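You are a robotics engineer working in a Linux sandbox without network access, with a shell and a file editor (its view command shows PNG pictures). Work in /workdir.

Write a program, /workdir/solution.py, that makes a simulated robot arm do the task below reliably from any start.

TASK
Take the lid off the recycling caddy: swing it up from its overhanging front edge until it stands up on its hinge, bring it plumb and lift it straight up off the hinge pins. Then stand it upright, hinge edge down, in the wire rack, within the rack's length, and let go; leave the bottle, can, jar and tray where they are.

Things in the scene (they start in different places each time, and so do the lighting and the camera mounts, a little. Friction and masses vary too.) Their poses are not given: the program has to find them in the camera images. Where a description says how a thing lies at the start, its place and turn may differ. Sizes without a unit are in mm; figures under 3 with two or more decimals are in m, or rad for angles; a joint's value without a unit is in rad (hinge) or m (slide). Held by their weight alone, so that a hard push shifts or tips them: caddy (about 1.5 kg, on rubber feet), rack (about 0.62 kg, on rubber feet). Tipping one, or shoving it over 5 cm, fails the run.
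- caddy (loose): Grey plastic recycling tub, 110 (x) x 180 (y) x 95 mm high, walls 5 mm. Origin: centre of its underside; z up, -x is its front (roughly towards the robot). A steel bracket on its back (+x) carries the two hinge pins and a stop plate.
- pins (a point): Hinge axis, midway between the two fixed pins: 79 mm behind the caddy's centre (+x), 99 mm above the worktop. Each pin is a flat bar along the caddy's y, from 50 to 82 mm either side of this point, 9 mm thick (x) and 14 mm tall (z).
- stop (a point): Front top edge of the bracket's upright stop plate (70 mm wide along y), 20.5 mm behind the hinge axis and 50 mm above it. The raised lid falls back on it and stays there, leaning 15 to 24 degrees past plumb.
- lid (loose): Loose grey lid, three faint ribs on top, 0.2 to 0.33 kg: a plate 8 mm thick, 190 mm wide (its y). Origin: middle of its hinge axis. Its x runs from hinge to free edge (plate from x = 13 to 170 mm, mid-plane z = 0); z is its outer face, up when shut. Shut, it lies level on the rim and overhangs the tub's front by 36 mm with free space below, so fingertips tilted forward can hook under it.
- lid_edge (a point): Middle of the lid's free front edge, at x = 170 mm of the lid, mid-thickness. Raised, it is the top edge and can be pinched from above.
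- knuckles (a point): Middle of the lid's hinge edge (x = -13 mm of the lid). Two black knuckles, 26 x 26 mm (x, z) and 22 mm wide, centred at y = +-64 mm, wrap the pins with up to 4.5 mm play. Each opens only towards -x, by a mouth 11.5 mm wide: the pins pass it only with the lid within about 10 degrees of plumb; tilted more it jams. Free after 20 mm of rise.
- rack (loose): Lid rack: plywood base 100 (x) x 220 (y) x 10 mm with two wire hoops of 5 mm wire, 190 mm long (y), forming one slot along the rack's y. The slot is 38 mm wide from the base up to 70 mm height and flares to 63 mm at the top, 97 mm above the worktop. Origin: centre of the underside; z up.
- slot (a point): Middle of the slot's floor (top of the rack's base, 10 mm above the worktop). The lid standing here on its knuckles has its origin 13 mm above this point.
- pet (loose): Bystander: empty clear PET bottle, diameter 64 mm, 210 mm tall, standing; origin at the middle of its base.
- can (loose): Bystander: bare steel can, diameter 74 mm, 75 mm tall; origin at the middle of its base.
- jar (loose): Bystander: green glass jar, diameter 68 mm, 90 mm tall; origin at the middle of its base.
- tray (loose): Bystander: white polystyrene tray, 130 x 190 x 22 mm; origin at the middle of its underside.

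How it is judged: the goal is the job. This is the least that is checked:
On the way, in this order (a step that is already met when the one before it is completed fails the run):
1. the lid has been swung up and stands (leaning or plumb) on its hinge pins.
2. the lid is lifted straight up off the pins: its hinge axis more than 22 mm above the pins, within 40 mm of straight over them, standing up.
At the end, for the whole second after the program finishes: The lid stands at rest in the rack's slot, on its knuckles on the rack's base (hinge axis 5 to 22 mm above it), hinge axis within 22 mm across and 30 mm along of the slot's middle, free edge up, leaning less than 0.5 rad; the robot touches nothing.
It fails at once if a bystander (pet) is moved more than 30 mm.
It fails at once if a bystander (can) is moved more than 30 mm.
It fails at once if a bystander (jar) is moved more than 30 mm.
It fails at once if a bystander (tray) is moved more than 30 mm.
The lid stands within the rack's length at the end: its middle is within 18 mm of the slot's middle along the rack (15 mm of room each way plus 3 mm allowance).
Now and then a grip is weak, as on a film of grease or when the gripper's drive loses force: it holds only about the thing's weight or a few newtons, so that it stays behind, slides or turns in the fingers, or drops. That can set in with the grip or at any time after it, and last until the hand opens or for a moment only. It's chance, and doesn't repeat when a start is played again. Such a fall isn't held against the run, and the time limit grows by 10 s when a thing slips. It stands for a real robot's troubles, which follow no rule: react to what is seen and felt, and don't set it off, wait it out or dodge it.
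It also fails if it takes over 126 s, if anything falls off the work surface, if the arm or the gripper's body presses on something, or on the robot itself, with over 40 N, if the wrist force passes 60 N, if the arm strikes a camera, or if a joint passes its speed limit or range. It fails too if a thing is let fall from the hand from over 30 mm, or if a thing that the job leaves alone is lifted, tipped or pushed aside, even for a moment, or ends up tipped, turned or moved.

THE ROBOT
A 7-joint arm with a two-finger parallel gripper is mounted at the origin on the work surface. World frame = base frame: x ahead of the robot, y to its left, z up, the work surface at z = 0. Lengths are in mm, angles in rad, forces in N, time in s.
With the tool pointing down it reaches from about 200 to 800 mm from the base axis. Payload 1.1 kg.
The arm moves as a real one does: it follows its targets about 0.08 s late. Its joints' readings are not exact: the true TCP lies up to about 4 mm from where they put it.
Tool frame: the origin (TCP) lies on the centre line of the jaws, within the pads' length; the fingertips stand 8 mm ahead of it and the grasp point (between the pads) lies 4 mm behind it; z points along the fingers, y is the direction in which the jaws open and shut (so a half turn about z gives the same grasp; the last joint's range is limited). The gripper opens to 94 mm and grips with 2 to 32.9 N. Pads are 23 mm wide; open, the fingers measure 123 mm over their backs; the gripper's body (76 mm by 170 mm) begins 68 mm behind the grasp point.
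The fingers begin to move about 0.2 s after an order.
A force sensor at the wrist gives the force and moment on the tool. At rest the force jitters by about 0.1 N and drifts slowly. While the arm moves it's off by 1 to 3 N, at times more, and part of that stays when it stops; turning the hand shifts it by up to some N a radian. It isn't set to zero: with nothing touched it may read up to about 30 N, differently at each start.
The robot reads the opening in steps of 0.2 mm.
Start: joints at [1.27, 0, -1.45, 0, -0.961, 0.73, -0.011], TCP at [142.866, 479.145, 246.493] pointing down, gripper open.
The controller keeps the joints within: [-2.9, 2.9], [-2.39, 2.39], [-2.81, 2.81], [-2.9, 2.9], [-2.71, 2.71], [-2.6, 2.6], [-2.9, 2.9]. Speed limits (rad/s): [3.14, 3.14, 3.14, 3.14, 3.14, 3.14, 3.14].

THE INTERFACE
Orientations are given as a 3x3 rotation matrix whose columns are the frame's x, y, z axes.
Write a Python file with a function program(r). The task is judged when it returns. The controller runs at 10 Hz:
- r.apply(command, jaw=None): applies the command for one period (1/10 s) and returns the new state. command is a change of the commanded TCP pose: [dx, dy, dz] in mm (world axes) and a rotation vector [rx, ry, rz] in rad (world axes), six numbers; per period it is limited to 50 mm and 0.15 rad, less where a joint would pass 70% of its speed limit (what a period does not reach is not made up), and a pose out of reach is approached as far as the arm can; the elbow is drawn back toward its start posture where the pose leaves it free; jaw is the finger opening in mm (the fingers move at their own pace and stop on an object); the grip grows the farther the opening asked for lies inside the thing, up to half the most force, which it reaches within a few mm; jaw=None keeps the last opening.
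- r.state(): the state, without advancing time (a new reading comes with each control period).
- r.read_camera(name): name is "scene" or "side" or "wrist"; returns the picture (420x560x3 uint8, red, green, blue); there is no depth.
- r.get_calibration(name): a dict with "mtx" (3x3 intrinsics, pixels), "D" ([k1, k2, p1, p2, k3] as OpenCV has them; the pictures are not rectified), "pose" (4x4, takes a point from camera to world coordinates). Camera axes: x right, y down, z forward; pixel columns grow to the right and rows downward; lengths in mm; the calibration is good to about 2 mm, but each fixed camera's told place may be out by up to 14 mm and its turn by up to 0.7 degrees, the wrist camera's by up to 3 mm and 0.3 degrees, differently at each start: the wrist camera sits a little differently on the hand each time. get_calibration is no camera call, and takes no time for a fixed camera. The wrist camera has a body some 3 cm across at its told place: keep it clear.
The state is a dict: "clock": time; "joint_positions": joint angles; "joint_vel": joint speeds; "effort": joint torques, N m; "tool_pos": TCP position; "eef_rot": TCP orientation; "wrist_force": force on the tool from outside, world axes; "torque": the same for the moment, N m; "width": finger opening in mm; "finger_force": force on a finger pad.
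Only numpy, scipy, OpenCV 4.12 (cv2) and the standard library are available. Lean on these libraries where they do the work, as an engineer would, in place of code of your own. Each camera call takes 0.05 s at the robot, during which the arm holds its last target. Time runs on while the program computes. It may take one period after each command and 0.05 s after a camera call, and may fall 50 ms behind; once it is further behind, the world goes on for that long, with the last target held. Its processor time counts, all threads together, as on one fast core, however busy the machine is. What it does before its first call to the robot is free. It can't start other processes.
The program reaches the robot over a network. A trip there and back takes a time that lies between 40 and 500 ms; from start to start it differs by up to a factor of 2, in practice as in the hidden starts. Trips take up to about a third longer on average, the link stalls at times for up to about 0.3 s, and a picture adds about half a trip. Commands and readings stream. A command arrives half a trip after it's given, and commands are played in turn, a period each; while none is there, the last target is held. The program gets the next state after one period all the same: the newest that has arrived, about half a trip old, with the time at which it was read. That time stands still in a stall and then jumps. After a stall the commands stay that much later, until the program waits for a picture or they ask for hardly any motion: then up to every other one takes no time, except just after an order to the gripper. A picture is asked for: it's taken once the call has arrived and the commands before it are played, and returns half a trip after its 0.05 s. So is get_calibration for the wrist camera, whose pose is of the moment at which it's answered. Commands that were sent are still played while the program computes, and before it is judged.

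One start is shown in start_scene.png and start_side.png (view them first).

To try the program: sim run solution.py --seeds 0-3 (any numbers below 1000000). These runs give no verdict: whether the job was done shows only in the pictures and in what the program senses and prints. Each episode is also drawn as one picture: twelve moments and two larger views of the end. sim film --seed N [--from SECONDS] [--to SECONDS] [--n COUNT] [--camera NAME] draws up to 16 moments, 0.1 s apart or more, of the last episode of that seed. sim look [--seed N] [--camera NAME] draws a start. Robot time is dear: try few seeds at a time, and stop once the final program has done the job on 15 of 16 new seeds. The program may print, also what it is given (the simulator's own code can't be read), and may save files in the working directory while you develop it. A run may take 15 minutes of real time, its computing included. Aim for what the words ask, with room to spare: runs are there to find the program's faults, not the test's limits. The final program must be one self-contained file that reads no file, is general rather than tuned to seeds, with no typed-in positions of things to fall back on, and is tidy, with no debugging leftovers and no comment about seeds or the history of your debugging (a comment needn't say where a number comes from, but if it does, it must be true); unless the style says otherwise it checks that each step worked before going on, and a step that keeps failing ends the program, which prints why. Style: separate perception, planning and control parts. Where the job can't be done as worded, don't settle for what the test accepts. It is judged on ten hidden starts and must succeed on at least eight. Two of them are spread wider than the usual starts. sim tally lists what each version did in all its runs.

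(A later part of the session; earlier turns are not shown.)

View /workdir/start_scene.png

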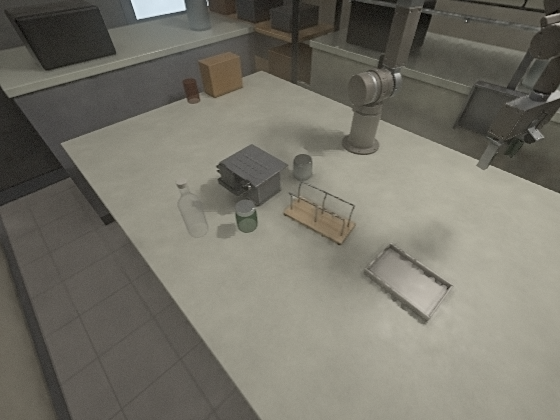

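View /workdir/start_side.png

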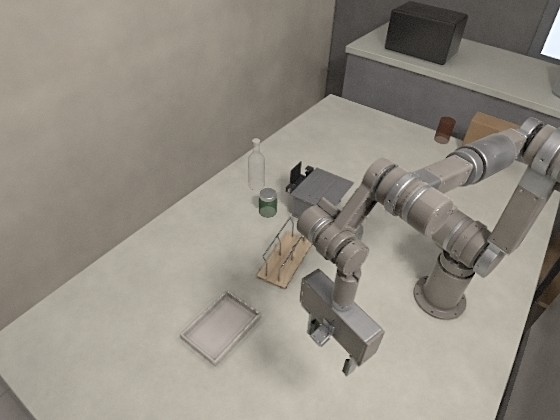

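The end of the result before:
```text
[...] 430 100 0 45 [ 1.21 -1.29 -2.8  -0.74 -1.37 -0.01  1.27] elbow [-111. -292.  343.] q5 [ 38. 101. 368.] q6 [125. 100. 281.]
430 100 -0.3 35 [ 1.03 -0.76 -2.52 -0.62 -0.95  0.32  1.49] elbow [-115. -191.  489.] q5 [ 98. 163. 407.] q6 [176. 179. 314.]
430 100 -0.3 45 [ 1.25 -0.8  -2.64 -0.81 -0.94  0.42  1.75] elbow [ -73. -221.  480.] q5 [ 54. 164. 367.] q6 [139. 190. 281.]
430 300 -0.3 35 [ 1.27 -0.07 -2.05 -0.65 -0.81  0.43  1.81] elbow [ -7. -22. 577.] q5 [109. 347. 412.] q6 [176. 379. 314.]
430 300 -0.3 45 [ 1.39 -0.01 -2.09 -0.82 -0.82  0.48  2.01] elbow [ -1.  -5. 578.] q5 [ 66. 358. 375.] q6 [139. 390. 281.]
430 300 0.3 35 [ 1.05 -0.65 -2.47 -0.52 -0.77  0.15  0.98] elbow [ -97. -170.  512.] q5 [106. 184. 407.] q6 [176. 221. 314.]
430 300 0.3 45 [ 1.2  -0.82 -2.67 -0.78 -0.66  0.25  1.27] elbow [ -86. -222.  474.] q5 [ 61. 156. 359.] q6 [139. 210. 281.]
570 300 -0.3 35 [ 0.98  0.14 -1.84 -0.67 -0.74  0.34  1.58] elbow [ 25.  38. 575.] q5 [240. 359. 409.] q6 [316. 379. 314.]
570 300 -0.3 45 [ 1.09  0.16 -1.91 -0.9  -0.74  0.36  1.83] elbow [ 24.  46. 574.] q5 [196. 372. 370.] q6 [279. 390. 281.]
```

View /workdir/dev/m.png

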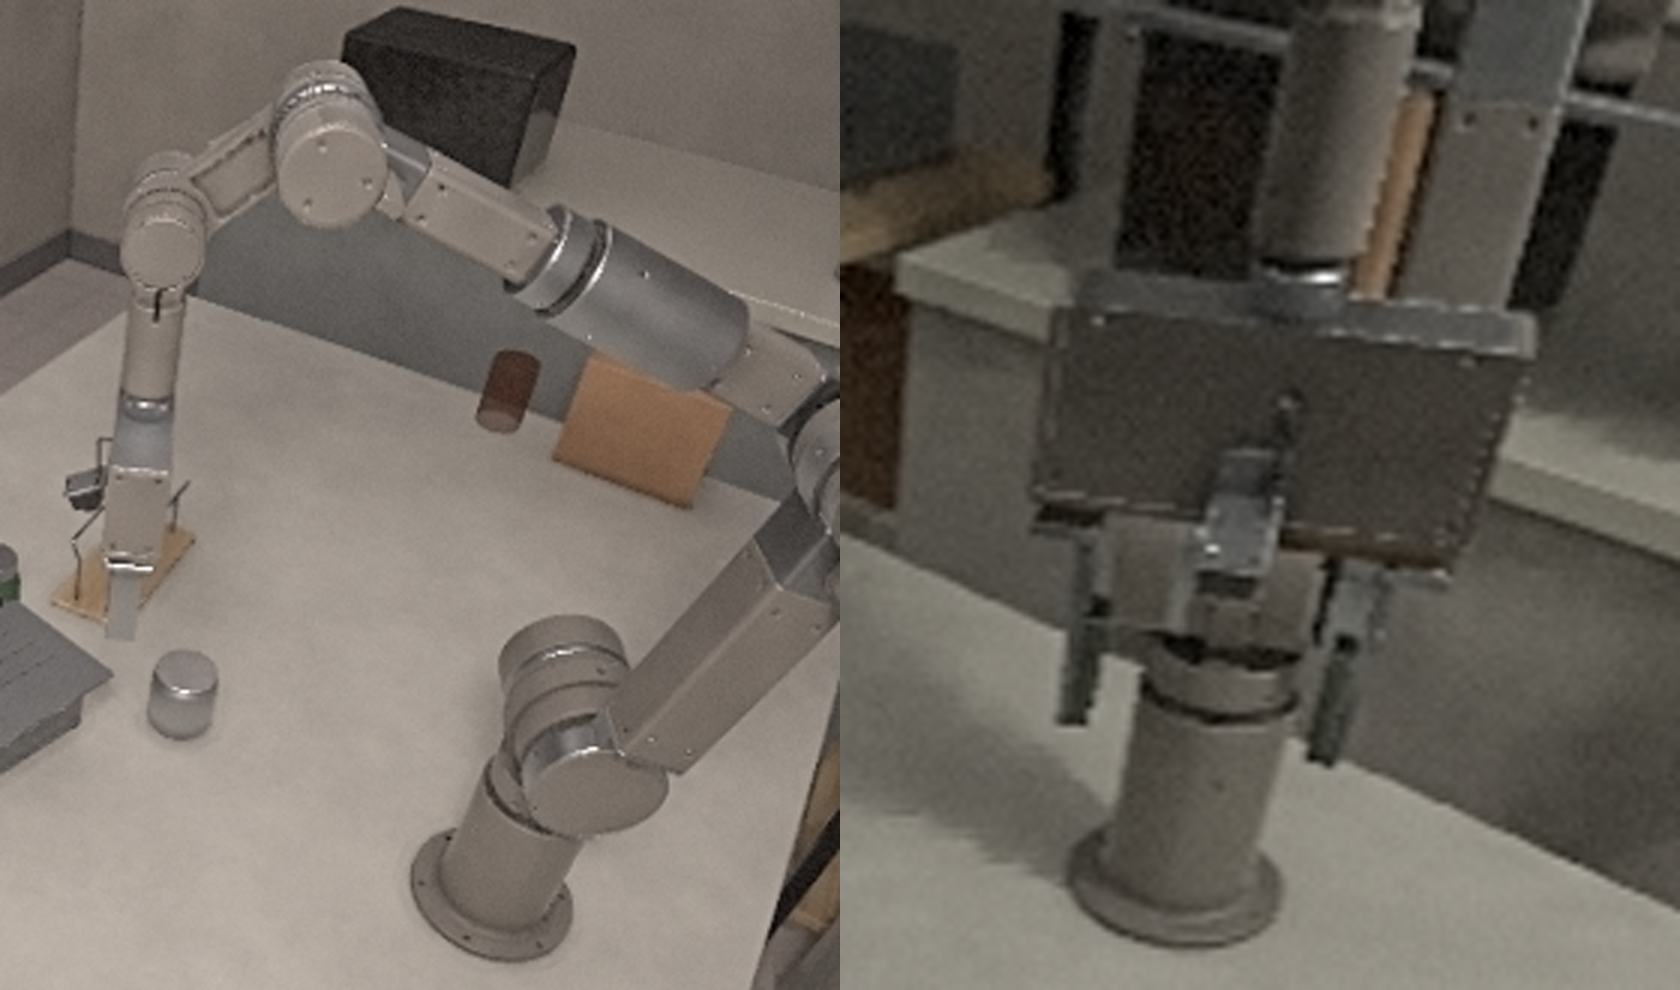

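```bash
cd /workdir; cat > dev/base.py <<'E'
from collections import namedtuple

import cv2
import numpy as np
from scipy.optimize import least_squares
from scipy.spatial.transform import Rotation

HINGE_X, HINGE_Z = 79.0, 99.0
LID_LENGTH, LID_WIDTH, LID_THICK = 170.0, 190.0, 8.0
KNUCKLE = 13.0

Plate = namedtuple("Plate", "name x0 x1 half_width top thick")
SHUT_LID = Plate("lid", HINGE_X - LID_LENGTH, HINGE_X - KNUCKLE, LID_WIDTH / 2, 103.0, LID_THICK)
RACK_BASE = Plate("rack", -50.0, 50.0, 110.0, 10.0, 10.0)

class Failure(Exception):
    pass

def rot_z(a):
    return Rotation.from_rotvec([0, 0, a]).as_matrix()

def to_world(place, points):
    return np.asarray(points, float) @ rot_z(place[2]).T + [place[0], place[1], 0]

def homogeneous(rot, pos):
    T = np.eye(4)
    T[:3, :3], T[:3, 3] = rot, pos
    return T

# ---------------------------------------------------------------- perception
WRIST_CLEAR_ROWS = 188

class View:
    def __init__(self, image, calibration, pose=None, rows=None):
        self.image = image.astype(np.float32) + 1
        self.mtx, self.dist = np.array(calibration["mtx"]), np.array(calibration["D"])
        self.pose = np.array(calibration["pose"] if pose is None else pose)
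        self.rows = rows or image.shape[0]

    def project(self, points, mount_error=None):
        pose = self.pose if mount_error is None else self.pose @ mount_error
        q = (points - pose[:3, 3]) @ pose[:3, :3]
        xy = q[..., :2] / np.maximum(q[..., 2:], 1)
        r2 = np.minimum((xy ** 2).sum(-1, keepdims=True), 2.0)
        xy = xy * (1 + self.dist[0] * r2 + self.dist[1] * r2 ** 2)
        return xy * np.diag(self.mtx)[:2] + self.mtx[:2, 2]

    def sees(self, uv, margin=2):
        return ((uv >= margin) & (uv < np.array([self.image.shape[1], self.rows]) - 1 - margin)).all(-1)

    def feature(self, plate):
        """Picture in which the plate is brighter than the worktop."""
        log = np.log(cv2.GaussianBlur(self.image, (0, 0), 0.7))
        return log[..., 0] - log[..., 2] if plate is RACK_BASE else -log.mean(2)

def sample(picture, uv):
    uv = uv.astype(np.float32)
    return cv2.remap(picture, uv[..., 0], uv[..., 1], cv2.INTER_LINEAR, borderMode=cv2.BORDER_REPLICATE)

def grid(xs, ys, z):
    X, Y = np.meshgrid(xs, ys, indexing="ij")
    return np.dstack([X, Y, np.full(X.shape, z)]).astype(float)

def rough_places(view, plate):
    """Likely (x, y) of a plate's owner in a fixed camera's picture, best first."""
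    cell = 5
    points = grid(np.arange(100, 900, cell), np.arange(-650, 650, cell), 0.7 * plate.top)
    uv = view.project(points)
    top = sample(view.feature(plate), uv)
    size = lambda mm: (int(mm / cell) | 1,) * 2
    inner = 150 if plate is SHUT_LID else 70
    score = cv2.blur(top, size(inner)) - cv2.blur(top, size(inner + 200))
    reach = np.hypot(points[..., 0], points[..., 1])
    score[(reach < 300) | (reach > 780) | (points[..., 0] < 230) | (np.abs(points[..., 1]) > 500) | ~view.sees(uv)] = -1
    places = []
    for _ in range(2):
        best = np.unravel_index(score.argmax(), score.shape)
        places.append(points[best][:2])
        score[np.linalg.norm(points[..., :2] - places[-1], axis=2) < 160] = -1
    return places

def search_plate(view, plate, guess, reach=70):
    """Place (x, y, yaw) near the guess at which the plate's outline lies on the most edges."""
    cell, feature = 2.0, view.feature(plate)
    offsets = np.arange(-reach - 120, reach + 120, cell)
    index = lambda mm: int(round(mm / cell))
    n, first = index(2 * reach), index(120)
    best = (-np.inf, None)
    for yaw in np.arange(-0.8, 0.81, 0.04):
        uv = view.project(to_world([guess[0], guess[1], yaw], grid(offsets, offsets, plate.top)))
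        top, seen = sample(feature, uv), view.sees(uv, 5)
        gx, gy = (np.tanh(g / 0.03) * seen for g in np.gradient(top))
        nx, ny = index(plate.x1 - plate.x0), index(2 * plate.half_width)
        along_y = cv2.boxFilter(gx, -1, (ny, 1), normalize=False)
        along_x = cv2.boxFilter(gy, -1, (1, nx), normalize=False)
        def at(sums, x, y):
            i, j = first + index(x), first + index(y)
            return sums[i:i + n, j:j + n]
        middle = (plate.x0 + plate.x1) / 2
        score = (at(along_y, plate.x0, 0) - at(along_y, plate.x1, 0)
                 + at(along_x, middle, -plate.half_width) - at(along_x, middle, plate.half_width))
        i, j = np.unravel_index(score.argmax(), score.shape)
        if score[i, j] > best[0]:
            xy = to_world([guess[0], guess[1], yaw], [offsets[first + i], offsets[first + j], 0])[:2]
            best = (score[i, j], np.array([*xy, yaw]))
    return best[1], best[0] * cell

def outline(plate, place, eye):
    """Points on the plate's silhouette as seen from the eye, and their outward normals (own frame)."""
    eye = rot_z(place[2]).T @ (eye - [place[0], place[1], 0])
    xs = np.arange(plate.x0 + 5, plate.x1 - 4, 3.0)
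    ys = np.arange(-plate.half_width + 5, plate.half_width - 4, 3.0)
    sides = [([plate.x0], ys, (-1, 0, 0)), ([plate.x1], ys, (1, 0, 0)),
             (xs, [-plate.half_width], (0, -1, 0)), (xs, [plate.half_width], (0, 1, 0))]
    points = np.vstack([grid(x, y, plate.top).reshape(-1, 3) for x, y, _ in sides])
    normals = np.vstack([np.tile(n, (len(x) * len(y), 1)) for x, y, n in sides]).astype(float)
    points[((eye - points) * normals).sum(1) > 0, 2] -= plate.thick
    return points, normals

def match_edges(view, plate, place, mount_error, span):
    """For outline points: the picture's edge nearby and the direction across it."""
    points, normals = outline(plate, place, view.pose[:3, 3])
    uv = view.project(to_world(place, points), mount_error)
    along = view.project(to_world(place, points + np.cross(normals, [0, 0, 1])), mount_error) - uv
    outward = view.project(to_world(place, points + normals), mount_error) - uv
    across = along[:, ::-1] * [1, -1] / np.linalg.norm(along, axis=1, keepdims=True)
    across *= np.sign((across * outward).sum(1, keepdims=True))
    steps = np.arange(-span - 1, span + 1.01, 0.25)
    profile = sample(view.feature(plate), uv[:, None] + steps[:, None] * across[:, None])
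    drop = profile[:, :-8] - profile[:, 8:]
    peak = drop.argmax(1)
    seen = view.sees(uv, span + 1)
    found = seen & (drop.max(1) > 0.04) & (peak > 0) & (peak < drop.shape[1] - 1)
    edge = uv + steps[4:-4][peak, None] * across
    return points[found], edge[found], across[found], seen.sum()

def mount_matrix(error):
    return homogeneous(Rotation.from_rotvec(error[3:]).as_matrix(), error[:3])

def fit_plates(sightings, places):
    plates = list(places)
    prior = np.array([1.7] * 3 + [0.003] * 3)
    x = np.concatenate([np.zeros(6)] + [places[p] for p in plates])
    place_of = lambda x, plate: x[6 + 3 * plates.index(plate):][:3]
    for span in (12, 5, 2.5):
        matches = [match_edges(v, p, place_of(x, p), mount_matrix(x[:6]), span) for v, p in sightings]
        def misses(x):
            mount = mount_matrix(x[:6])
            return [((v.project(to_world(place_of(x, p), pts), mount) - edge) * across).sum(1)
                    for (v, p), (pts, edge, across, _) in zip(sightings, matches)]
        x = least_squares(lambda x: np.concatenate(misses(x) + [x[:6] / prior]), x, loss="soft_l1", f_scale=0.5,
                          x_scale=np.r_[prior, [1, 1, 0.01] * len(plates)], max_nfev=25).x
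    support = [(np.abs(m) < 1.2).sum() / max(match[3], 1) for m, match in zip(misses(x), matches)]
    return {p: place_of(x, p) for p in plates}, x[:6], support

# ---------------------------------------------------------------- control
def hand_rotation(pose):
    return Rotation.from_euler("ZY", [pose[3], np.pi - pose[4]]).as_matrix()

class Arm:
    def __init__(self, robot):
        self.robot = robot
        self.state = robot.state()
        rot = np.array(self.state["eef_rot"])
        self.pose = np.array([*self.state["tool_pos"], np.arctan2(-rot[1, 0], -rot[0, 0]), 0.0])
        self.sent_pos, self.sent_rot = self.pose[:3].copy(), rot
        self.wrist = robot.get_calibration("wrist")
        self.mount = np.linalg.inv(homogeneous(rot, self.pose[:3])) @ np.array(self.wrist["pose"])

    def step(self, pose=None, jaw=None):
        if pose is not None:
            self.pose = np.array(pose, float)
        rot = hand_rotation(self.pose)
        turn = Rotation.from_matrix(rot @ self.sent_rot.T).as_rotvec()
        self.state = self.robot.apply(np.r_[self.pose[:3] - self.sent_pos, turn], jaw)
        self.sent_pos, self.sent_rot = self.pose[:3].copy(), rot

    def wait(self, seconds, jaw=None):
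        for _ in range(int(round(seconds * 10))):
            self.step(jaw=jaw)

    def follow(self, path, speed=250.0, turn_rate=1.0, jaw=None):
        path = np.vstack([self.pose, path])
        legs = np.diff(path, axis=0)
        times = np.maximum(np.linalg.norm(legs[:, :3], axis=1) / speed, np.linalg.norm(legs[:, 3:], axis=1) / turn_rate)
        times = np.r_[0, np.cumsum(times + 1e-6)]
        n = int(np.ceil(times[-1] * 10))
        pace = np.convolve(np.ones(n), np.ones(4))
        for t in np.cumsum(pace) / pace.sum() * times[-1]:
            self.step([np.interp(t, times, column) for column in path.T], jaw)

    def error(self):
        turn = Rotation.from_matrix(self.sent_rot @ np.array(self.state["eef_rot"]).T).as_rotvec()
        return self.sent_pos - self.state["tool_pos"], turn

    def settle(self):
        for _ in range(25):
            self.step()
            if np.linalg.norm(self.error()[0]) < 2 and np.linalg.norm(self.error()[1]) < 0.01 and np.abs(self.state["joint_vel"]).max() < 0.02:
                return
        print('nosettle', self.error())

    def look(self):
        image = self.robot.read_camera("wrist")
        self.step()
        tool = homogeneous(self.state["eef_rot"], self.state["tool_pos"])
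        return View(image, self.wrist, tool @ self.mount, WRIST_CLEAR_ROWS)
E
cat > dev/log.py <<'E'
import pickle,hashlib,copy,sys,os
class Log:
    def __init__(s,r): s.r=r; s.states=[]; s.ims=[]; s.cals=[]; s.objs={}
    def state(s): return s.r.state()
    def apply(s,c,jaw=None):
        st=s.r.apply(c,jaw); s.states.append((list(c),jaw,st)); return st
    def read_camera(s,n):
        im=s.r.read_camera(n); s.ims.append((n,im,len(s.states))); return im
    def get_calibration(s,n):
        c=s.r.get_calibration(n); s.cals.append((n,c,s.r.state())); return c
    def save(s):
        os.makedirs('dev/logs',exist_ok=True); k=len(os.listdir('dev/logs'))
        tag='%03d_%s'%(k,hashlib.md5(s.cals[0][1]['mtx'].tobytes()).hexdigest()[:4])
        pickle.dump(dict(states=s.states,ims=s.ims,cals=s.cals,objs=s.objs),open(f'dev/logs/{tag}.pkl','wb')); print('log',tag)
E
cat > dev/t1.py <<'E'
import sys,pickle; sys.path.insert(0,'dev')
from base import *
D=pickle.load(open('dev/ex1.pkl','rb')); cal=D['im'][0][2]
I=[]
for s in range(30):
    im=cv2.imread(f'dev/looks/s{s}.png'); v=View(im[...,::-1],cal)
    for pl,c in((SHUT_LID,(0,0,255)),(RACK_BASE,(255,0,0))):
        p=rough_places(v,pl)[0]; print(s,p,end=' ')
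        cv2.circle(im,tuple(v.project(np.r_[p,pl.top]).astype(int)),3,c,-1)
    print(); I.append(im[100:350,120:480])
cv2.imwrite('dev/m.png',np.vstack([np.hstack(I[5*i:5*i+5]) for i in range(6)]))
E
python3 dev/t1.py
```

View /workdir/dev/m.png

```text
0 [615.  90.] 0 [ 550. -190.] 
1 [ 630. -140.] 1 [390. 280.] 
2 [600. 200.] 2 [525. -70.] 
3 [ 570. -145.] 3 [550. 290.] 
4 [595. 160.] 4 [ 635. -205.] 
5 [ 465. -265.] 5 [530. 360.] 
6 [590. 305.] 6 [ 655. -290.] 
7 [ 580. -215.] 7 [365. 385.] 
8 [565. 345.] 8 [485.  20.] 
9 [ 540. -170.] 9 [575. 150.] 
10 [535. 150.] 10 [555. -95.] 
11 [535. 315.] 11 [ 410. -180.] 
12 [ 495. -155.] 12 [605. 360.] 
13 [ 570. -245.] 13 [510. 175.] 
14 [500. -60.] 14 [585. 315.] 
15 [495. 220.] 15 [ 465. -235.] 
16 [ 555. -170.] 16 [525. 310.] 
17 [650. 205.] 17 [ 460. -115.] 
18 [ 535. -175.] 18 [550. 215.] 
19 [645. -25.] 19 [490. 375.] 
20 [ 590. -130.] 20 [380. 310.] 
21 [560. 160.] 21 [445. -90.] 
22 [630. -85.] 22 [540. 315.] 
23 [635. 250.] 23 [475.  15.] 
24 [ 490. -250.] 24 [430. 210.] 
25 [595. 110.] 25 [ 430. -155.] 
26 [655. 325.] 26 [485. -60.] 
27 [ 590. -160.] 27 [420. 260.] 
28 [545. 175.] 28 [ 610. -145.] 
29 [535. 320.] 29 [ 495. -205.]
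```

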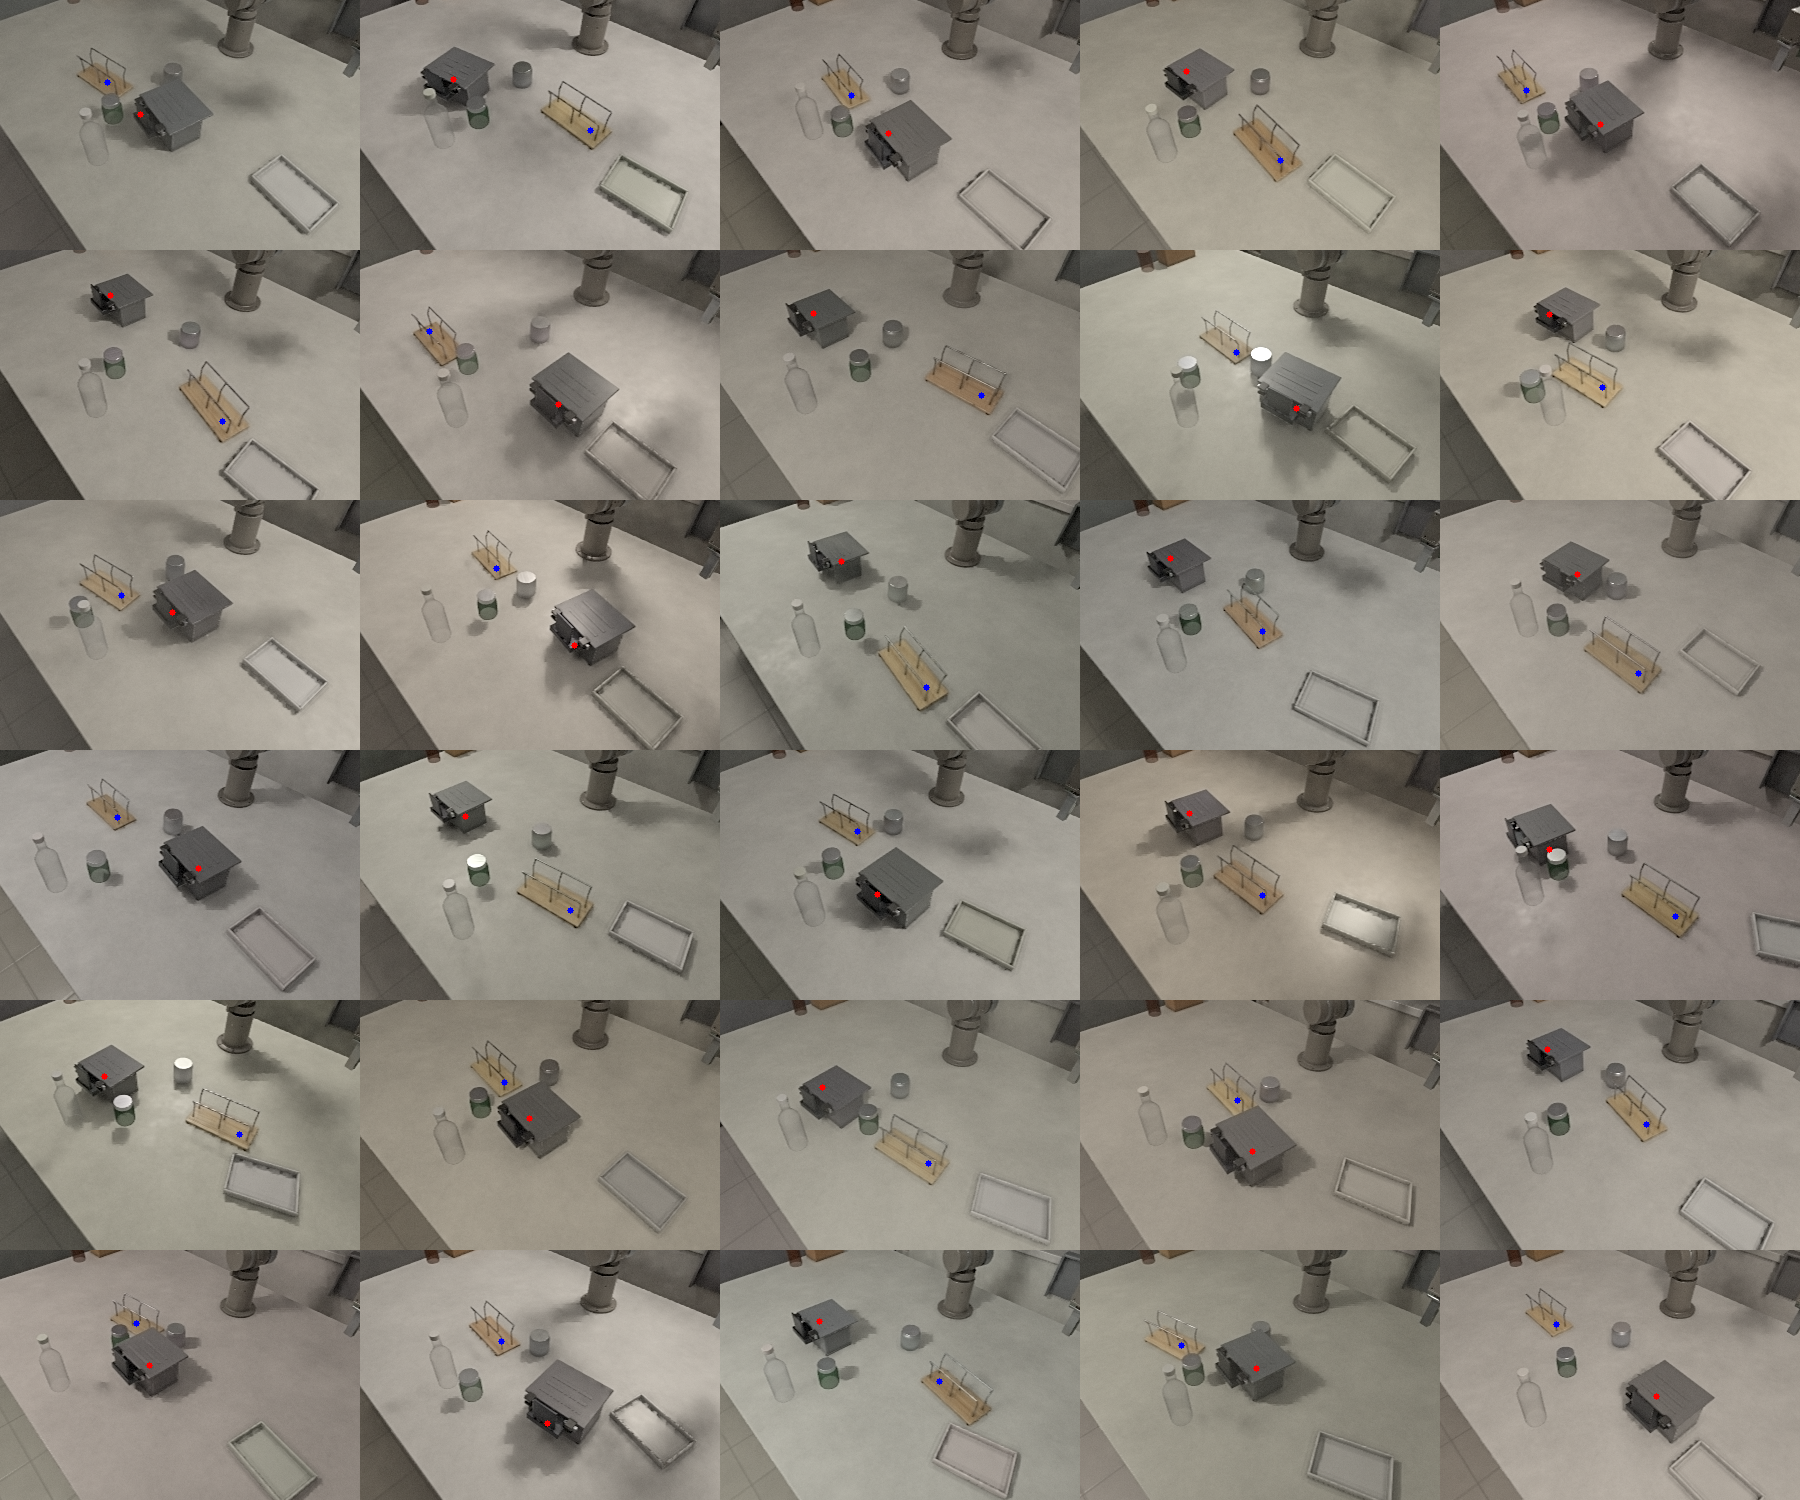

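```bash
cd /workdir; cat > dev/t1.py <<'E'
import sys,pickle,time; sys.path.insert(0,'dev')
from base import *
D=pickle.load(open('dev/ex1.pkl','rb')); cal=D['im'][0][2]
I=[]
for s in range(30):
    im=cv2.imread(f'dev/looks/s{s}.png'); v=View(im[...,::-1],cal)
    for pl,c in((SHUT_LID,(0,0,255)),(RACK_BASE,(255,0,0))):
        t=time.process_time()
        r=[search_plate(v,pl,p,110) for p in rough_places(v,pl)]; p=r[0][0]; print(s,p.round(2),[round(x[1]) for x in r],round(time.process_time()-t,2),end=' ')
        for u in v.project(to_world(p,outline(pl,p,v.pose[:3,3])[0]))[::3]: im[int(u[1]+.5),int(u[0]+.5)]=c
    print(); I.append(im[100:350,120:480])
cv2.imwrite('dev/m.png',np.vstack([np.hstack(I[5*i:5*i+5]) for i in range(6)]))
E
python3 dev/t1.py
```

View /workdir/dev/m.png

```text
0 [ 6.6975e+02  1.0337e+02 -2.4000e-01] [365, 138] 0.82 0 [ 5.5215e+02 -2.0787e+02  1.2000e-01] [375, 127] 0.75 
1 [ 6.4728e+02 -1.7695e+02  2.4000e-01] [355, 434] 0.75 1 [396. 220.   0.] [495, 495] 0.77 
2 [ 5.6402e+02  2.2809e+02 -1.6000e-01] [391, 278] 0.71 2 [ 5.2066e+02 -1.2197e+02 -1.6000e-01] [469, 468] 0.67 
3 [ 5.4217e+02 -1.2315e+02  8.0000e-02] [344, 320] 0.79 3 [ 5.4830e+02  2.2574e+02 -1.2000e-01] [537, 537] 0.77 
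4 [ 5.4906e+02  1.1316e+02 -1.2000e-01] [365, 348] 0.73 4 [ 6.2853e+02 -2.6066e+02 -8.0000e-02] [457, 457] 0.72 
5 [ 4.8866e+02 -1.7387e+02 -4.0000e-02] [360, 158] 0.74 5 [ 5.1185e+02  3.0267e+02 -2.4000e-01] [496, 496] 0.72 
6 [ 5.2333e+02  2.8965e+02 -4.0000e-02] [421, 306] 0.75 6 [ 6.6490e+02 -2.1656e+02 -8.0000e-02] [455, 455] 0.72 
7 [ 5.8331e+02 -2.1959e+02 -1.6000e-01] [350, 194] 0.74 7 [3.7915e+02 3.2245e+02 1.6000e-01] [496, 498] 0.75 
8 [4.9722e+02 2.9846e+02 2.8000e-01] [364, 199] 0.78 8 [ 4.7981e+02 -5.0260e+01  4.0000e-02] [298, 299] 0.7 
9 [ 4.6732e+02 -1.6869e+02  1.2000e-01] [447, 142] 0.69 9 [5.9672e+02 9.3180e+01 2.0000e-01] [433, 432] 0.7 
10 [ 5.1545e+02  1.7949e+02 -1.6000e-01] [375, 274] 0.73 10 [ 5.6989e+02 -1.5163e+02  1.2000e-01] [340, 336] 0.71 
11 [ 4.247e+02  2.843e+02 -2.000e-01] [454, 345] 0.71 11 [ 3.9248e+02 -2.2579e+02 -1.6000e-01] [423, 410] 0.69 
12 [ 4.6480e+02 -2.2914e+02 -1.6000e-01] [503, 504] 0.73 12 [ 5.9817e+02  2.9608e+02 -2.0000e-01] [535, 539] 0.7 
13 [ 552. -237.    0.] [540, 227] 0.68 13 [ 5.0439e+02  1.1513e+02 -1.6000e-01] [511, 513] 0.71 
14 [ 5.2966e+02 -5.0810e+01  4.0000e-02] [367, 233] 0.84 14 [5.8844e+02 2.4706e+02 8.0000e-02] [426, 427] 0.79 
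15 [ 5.2035e+02  2.1388e+02 -1.6000e-01] [374, 232] 0.78 15 [ 4.6268e+02 -2.8899e+02 -8.0000e-02] [430, 431] 0.73 
16 [ 515. -276.    0.] [436, 436] 0.77 16 [5.2987e+02 2.4569e+02 2.0000e-01] [476, 478] 0.79 
17 [636. 201.   0.] [414, 141] 0.85 17 [ 4.7465e+02 -1.6964e+02  1.2000e-01] [482, 481] 0.72 
18 [ 5.0315e+02 -1.8404e+02 -1.6000e-01] [497, 388] 0.77 18 [5.5910e+02 1.5152e+02 8.0000e-02] [463, 465] 0.75 
19 [ 7.1835e+02  2.9260e+01 -4.8000e-01] [361, 500] 0.73 19 [4.9280e+02 3.1503e+02 8.0000e-02] [479, 479] 0.7 
20 [644.86 -37.12  -0.72] [368, 432] 0.78 20 [3.9521e+02 2.4783e+02 2.4000e-01] [448, 448] 0.75 
21 [ 5.9031e+02  1.8767e+02 -8.0000e-02] [341, 267] 0.75 21 [ 4.4600e+02 -1.4854e+02 -1.2000e-01] [338, 336] 0.72 
22 [ 6.083e+02 -5.538e+01  1.200e-01] [464, 320] 0.79 22 [5.5415e+02 2.5245e+02 1.6000e-01] [423, 425] 0.76 
23 [ 6.0856e+02  2.1172e+02 -1.6000e-01] [413, 416] 0.75 23 [ 4.7299e+02 -3.5120e+01 -1.2000e-01] [322, 95] 0.73 
24 [ 452. -244.    0.] [450, 230] 0.81 24 [ 4.2240e+02  1.5236e+02 -2.0000e-01] [470, 469] 0.74 
25 [615. 120.   0.] [335, 288] 0.74 25 [ 4.3560e+02 -1.5207e+02  1.6000e-01] [314, 89] 0.7 
26 [5.4945e+02 2.9817e+02 1.2000e-01] [462, 333] 0.79 26 [ 4.8449e+02 -1.1433e+02 -1.2000e-01] [508, 507] 0.76 
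27 [ 5.7577e+02 -1.6544e+02 -4.0000e-02] [407, 341] 0.75 27 [ 4.2321e+02  3.2005e+02 -1.2000e-01] [482, 483] 0.74 
28 [ 5.6677e+02  1.7125e+02 -8.0000e-02] [316, 302] 0.77 28 [ 6.2296e+02 -1.7271e+02  2.4000e-01] [311, 252] 0.75 
29 [ 5.0789e+02  3.3221e+02 -8.0000e-02] [518, 188] 0.74 29 [ 4.9884e+02 -2.5920e+02 -4.0000e-02] [412, 413] 0.75
```

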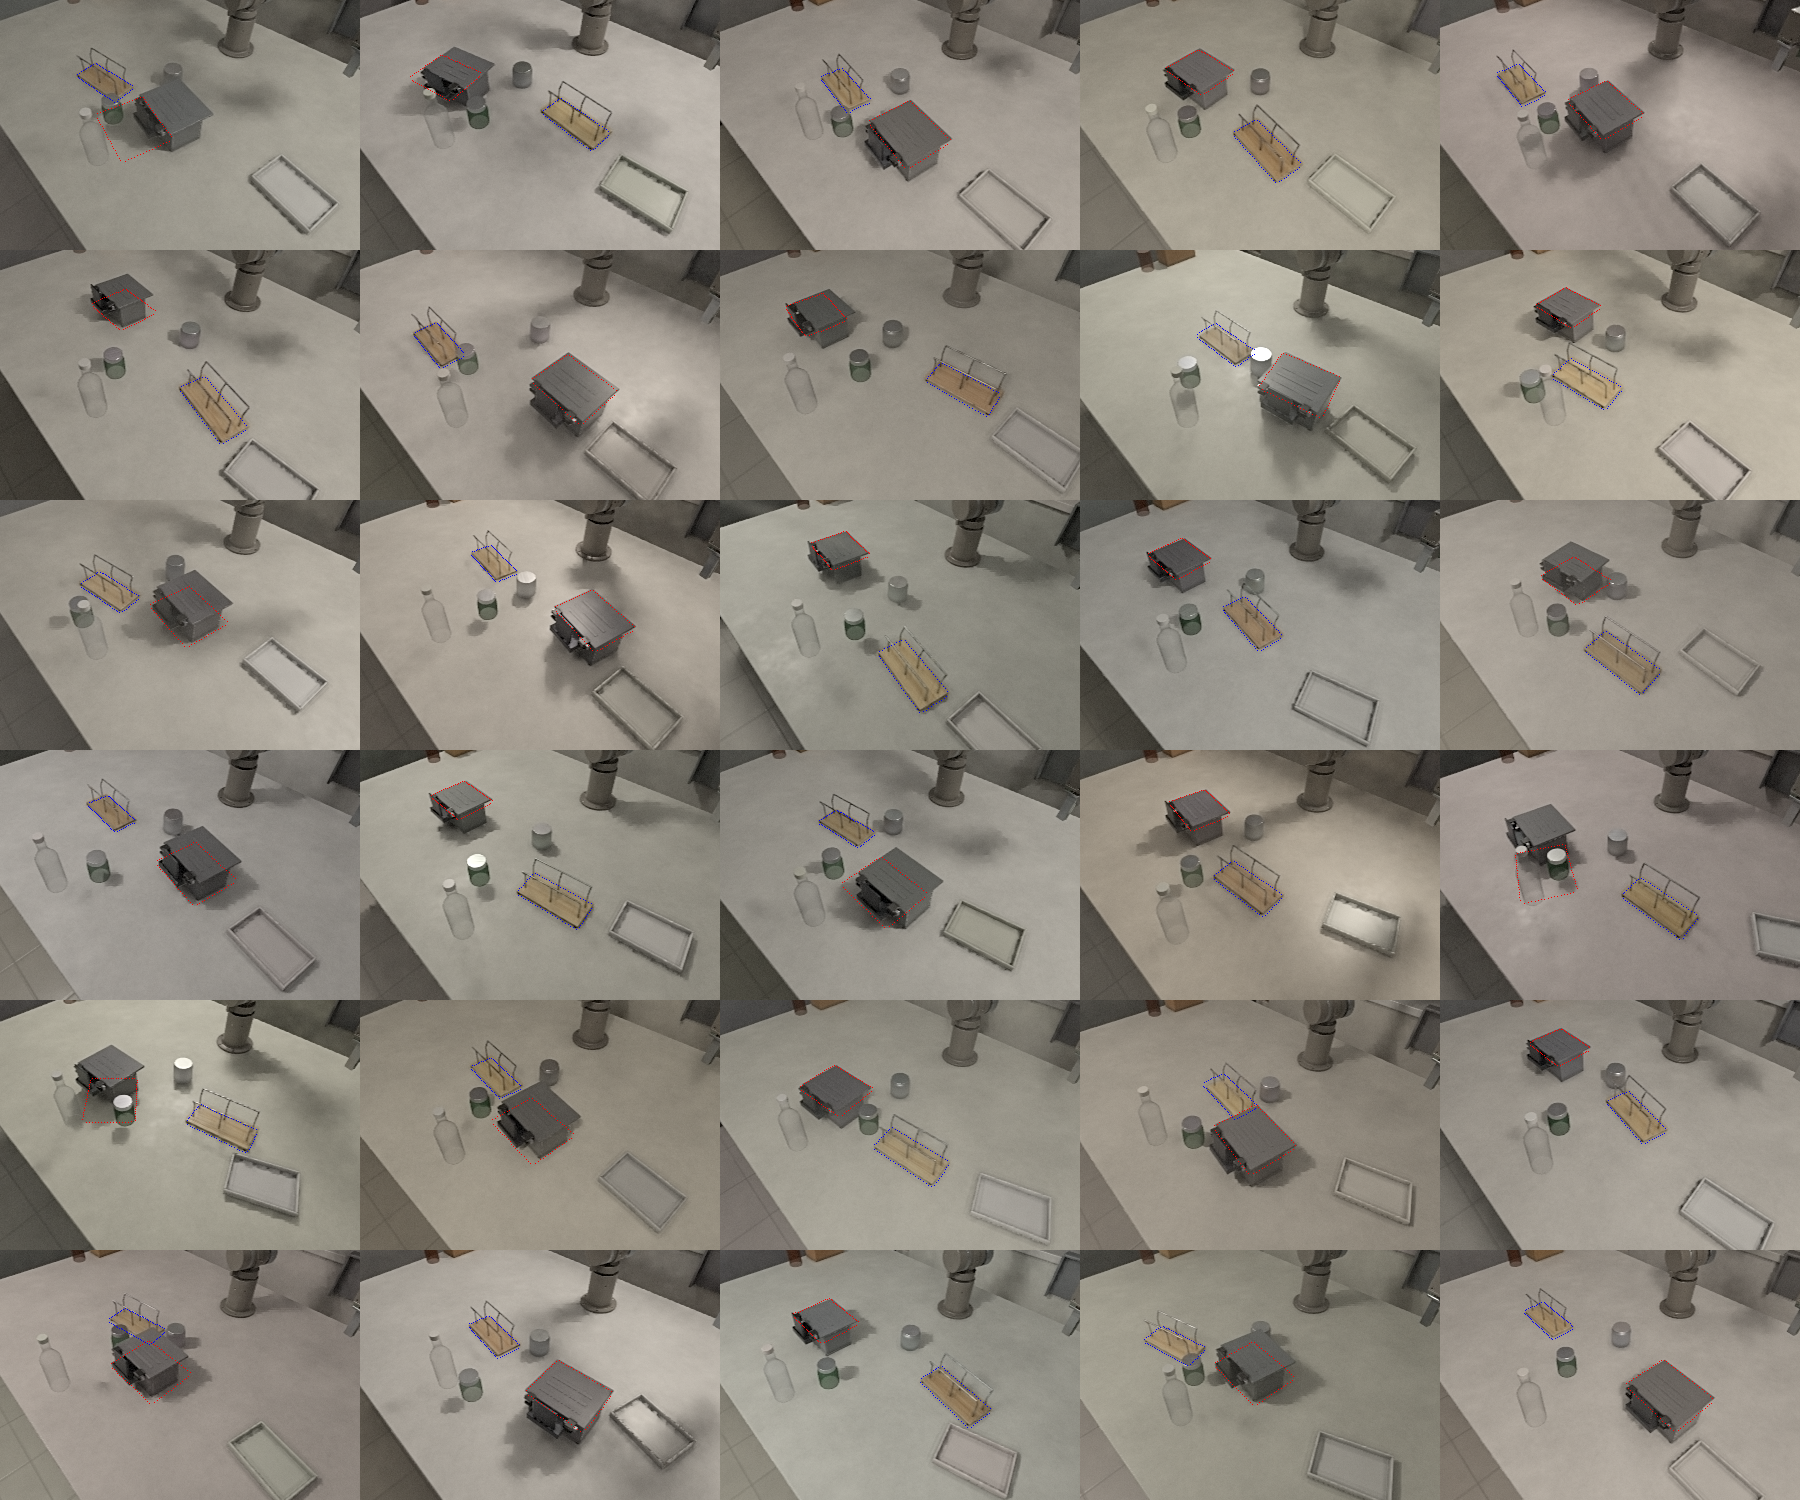

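```bash
cd /workdir; python3 - <<'E'
s=open('dev/base.py').read()
a=s.index('def rough_places'); b=s.index('def search_plate')
s=s[:a]+'''def corners(x0, x1, half_width, z):
    return grid([x0, x1], [-half_width, half_width], z).reshape(-1, 3)

HULLS = {
    SHUT_LID: np.vstack([corners(-55, 55, 90, 0), corners(*SHUT_LID[1:5]), corners(100, 104, 35, 149), corners(75, 100, 82, 85)]),
    RACK_BASE: np.vstack([corners(*RACK_BASE[1:5]), corners(*RACK_BASE[1:4], 0)]),
}

def rough_place(view, plate):
    """Place (x, y, yaw) of the caddy or the rack, from its silhouette in a fixed camera's picture."""
    feature, cell = view.feature(plate), 5
    points = grid(np.arange(100, 900, cell), np.arange(-650, 650, cell), 0.7 * plate.top)
    uv = view.project(points)
    top = sample(feature, uv)
    size = lambda mm: (int(mm / cell) | 1,) * 2
    inner = 150 if plate is SHUT_LID else 70
    blob = cv2.blur(top, size(inner)) - cv2.blur(top, size(inner + 200))
    reach = np.hypot(points[..., 0], points[..., 1])
    blob[(reach < 300) | (reach > 780) | (points[..., 0] < 230) | (np.abs(points[..., 1]) > 500) | ~view.sees(uv)] = -1
    centre = points[np.unravel_index(blob.argmax(), blob.shape)] * [1, 1, 0]
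    shifts = centre + grid(np.arange(-140, 141, 7), np.arange(-140, 141, 7), 0).reshape(-1, 3)
    best = (-np.inf, None)
    for yaw in np.arange(-0.7, 0.71, 0.1):
        solid = HULLS[plate] @ rot_z(yaw).T
        order = cv2.convexHull(view.project(solid + centre).astype(np.float32), returnPoints=False)[:, 0]
        start = view.project(solid[order] + shifts[:, None])
        side = np.roll(start, -1, axis=1) - start
        length = np.linalg.norm(side, axis=2, keepdims=True)
        inward = 2 * side[..., ::-1] * [-1, 1] / length
        score = 0
        for t in np.arange(0.05, 1, 0.1):
            contrast = sample(feature, start + t * side + inward) - sample(feature, start + t * side - inward)
            score = score + (np.tanh(contrast / 0.3) * length[..., 0]).sum(1) / length.sum((1, 2)) / 10
        if score.max() > best[0]:
            best = (score.max(), np.array([*shifts[score.argmax(), :2], yaw]))
    return best[1], best[0]

'''+s[b:]
open('dev/base.py','w').write(s)
s=open('dev/t1.py').read()
s=s.replace("r=[search_plate(v,pl,p,110) for p in rough_places(v,pl)]; p=r[0][0]; print(s,p.round(2),[round(x[1]) for x in r]","p,sc=rough_place(v,pl); print(s,p.round(2),sc.round(2)").replace("I=[]","I=[];np.set_printoptions(suppress=True)")
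open('dev/t1.py','w').write(s)
E
python3 dev/t1.py
```

View /workdir/dev/m.png

```text
0 [531.  125.   -0.1] 0.49 0.15 0 [ 550.  -218.     0.1] 0.51 0.12 
1 [ 588.  -189.     0.3] 0.67 0.13 1 [390. 217.  -0.] 0.62 0.11 
2 [551.  228.   -0.2] 0.63 0.13 2 [ 518.  -126.    -0.2] 0.56 0.11 
3 [ 542.  -131.     0.1] 0.71 0.14 3 [543.  220.   -0.1] 0.66 0.11 
4 [539.  111.   -0.1] 0.49 0.13 4 [ 628.  -268.    -0.1] 0.53 0.11 
5 [ 423. -265.   -0.] 0.77 0.13 5 [509.  297.   -0.2] 0.59 0.11 
6 [513. 291.  -0.] 0.56 0.13 6 [ 662.  -220.    -0.1] 0.55 0.12 
7 [ 545.  -215.    -0.1] 0.77 0.13 7 [372.  322.    0.2] 0.56 0.11 
8 [495.  303.    0.3] 0.4 0.13 8 [478. -50.  -0.] 0.29 0.12 
9 [ 470.  -177.     0.1] 0.76 0.13 9 [596.   87.    0.2] 0.52 0.11 
10 [437.  136.   -0.2] 0.53 0.15 10 [ 562.  -158.     0.1] 0.45 0.12 
11 [416.  280.   -0.2] 0.51 0.13 11 [ 389.  -229.    -0.2] 0.53 0.11 
12 [ 460.  -232.    -0.2] 0.71 0.16 12 [598.  297.   -0.2] 0.6 0.12 
13 [ 549.  -238.     0.1] 0.71 0.13 13 [503.  112.   -0.1] 0.58 0.11 
14 [ 472.  -123.     0.2] 0.71 0.13 14 [585.  245.    0.1] 0.49 0.11 
15 [446.  178.   -0.2] 0.58 0.16 15 [ 458.  -291.    -0.1] 0.63 0.11 
16 [ 513. -282.   -0.] 0.67 0.13 16 [525.  247.    0.2] 0.55 0.12 
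17 [566. 205.  -0.] 0.67 0.15 17 [ 474.  -178.     0.1] 0.61 0.12 
18 [ 500.  -189.    -0.2] 0.72 0.13 18 [557.  145.    0.1] 0.5 0.11 
19 [ 603.  -151.    -0.1] 0.5 0.13 19 [490.  312.    0.1] 0.58 0.12 
20 [ 541. -179.   -0.] 0.58 0.13 20 [394.  247.    0.3] 0.48 0.12 
21 [518.  153.   -0.1] 0.73 0.13 21 [ 438.  -153.    -0.1] 0.53 0.13 
22 [609.  -64.    0.1] 0.63 0.19 22 [554.  252.    0.2] 0.41 0.16 
23 [607.  215.   -0.1] 0.63 0.13 23 [468.  -48.   -0.1] 0.37 0.12 
24 [ 448.  -250.     0.1] 0.8 0.13 24 [416.  147.   -0.2] 0.6 0.11 
25 [574.  68.  -0.] 0.46 0.14 25 [ 430.  -155.     0.1] 0.39 0.11 
26 [543.  297.    0.1] 0.64 0.14 26 [ 478.  -116.    -0.1] 0.6 0.11 
27 [ 562.  -160.     0.2] 0.56 0.18 27 [420.  316.   -0.1] 0.55 0.15 
28 [503.  133.   -0.2] 0.54 0.17 28 [ 617.  -180.     0.2] 0.4 0.13 
29 [507. 334.  -0.] 0.75 0.14 29 [ 495. -261.   -0.] 0.51 0.11
```

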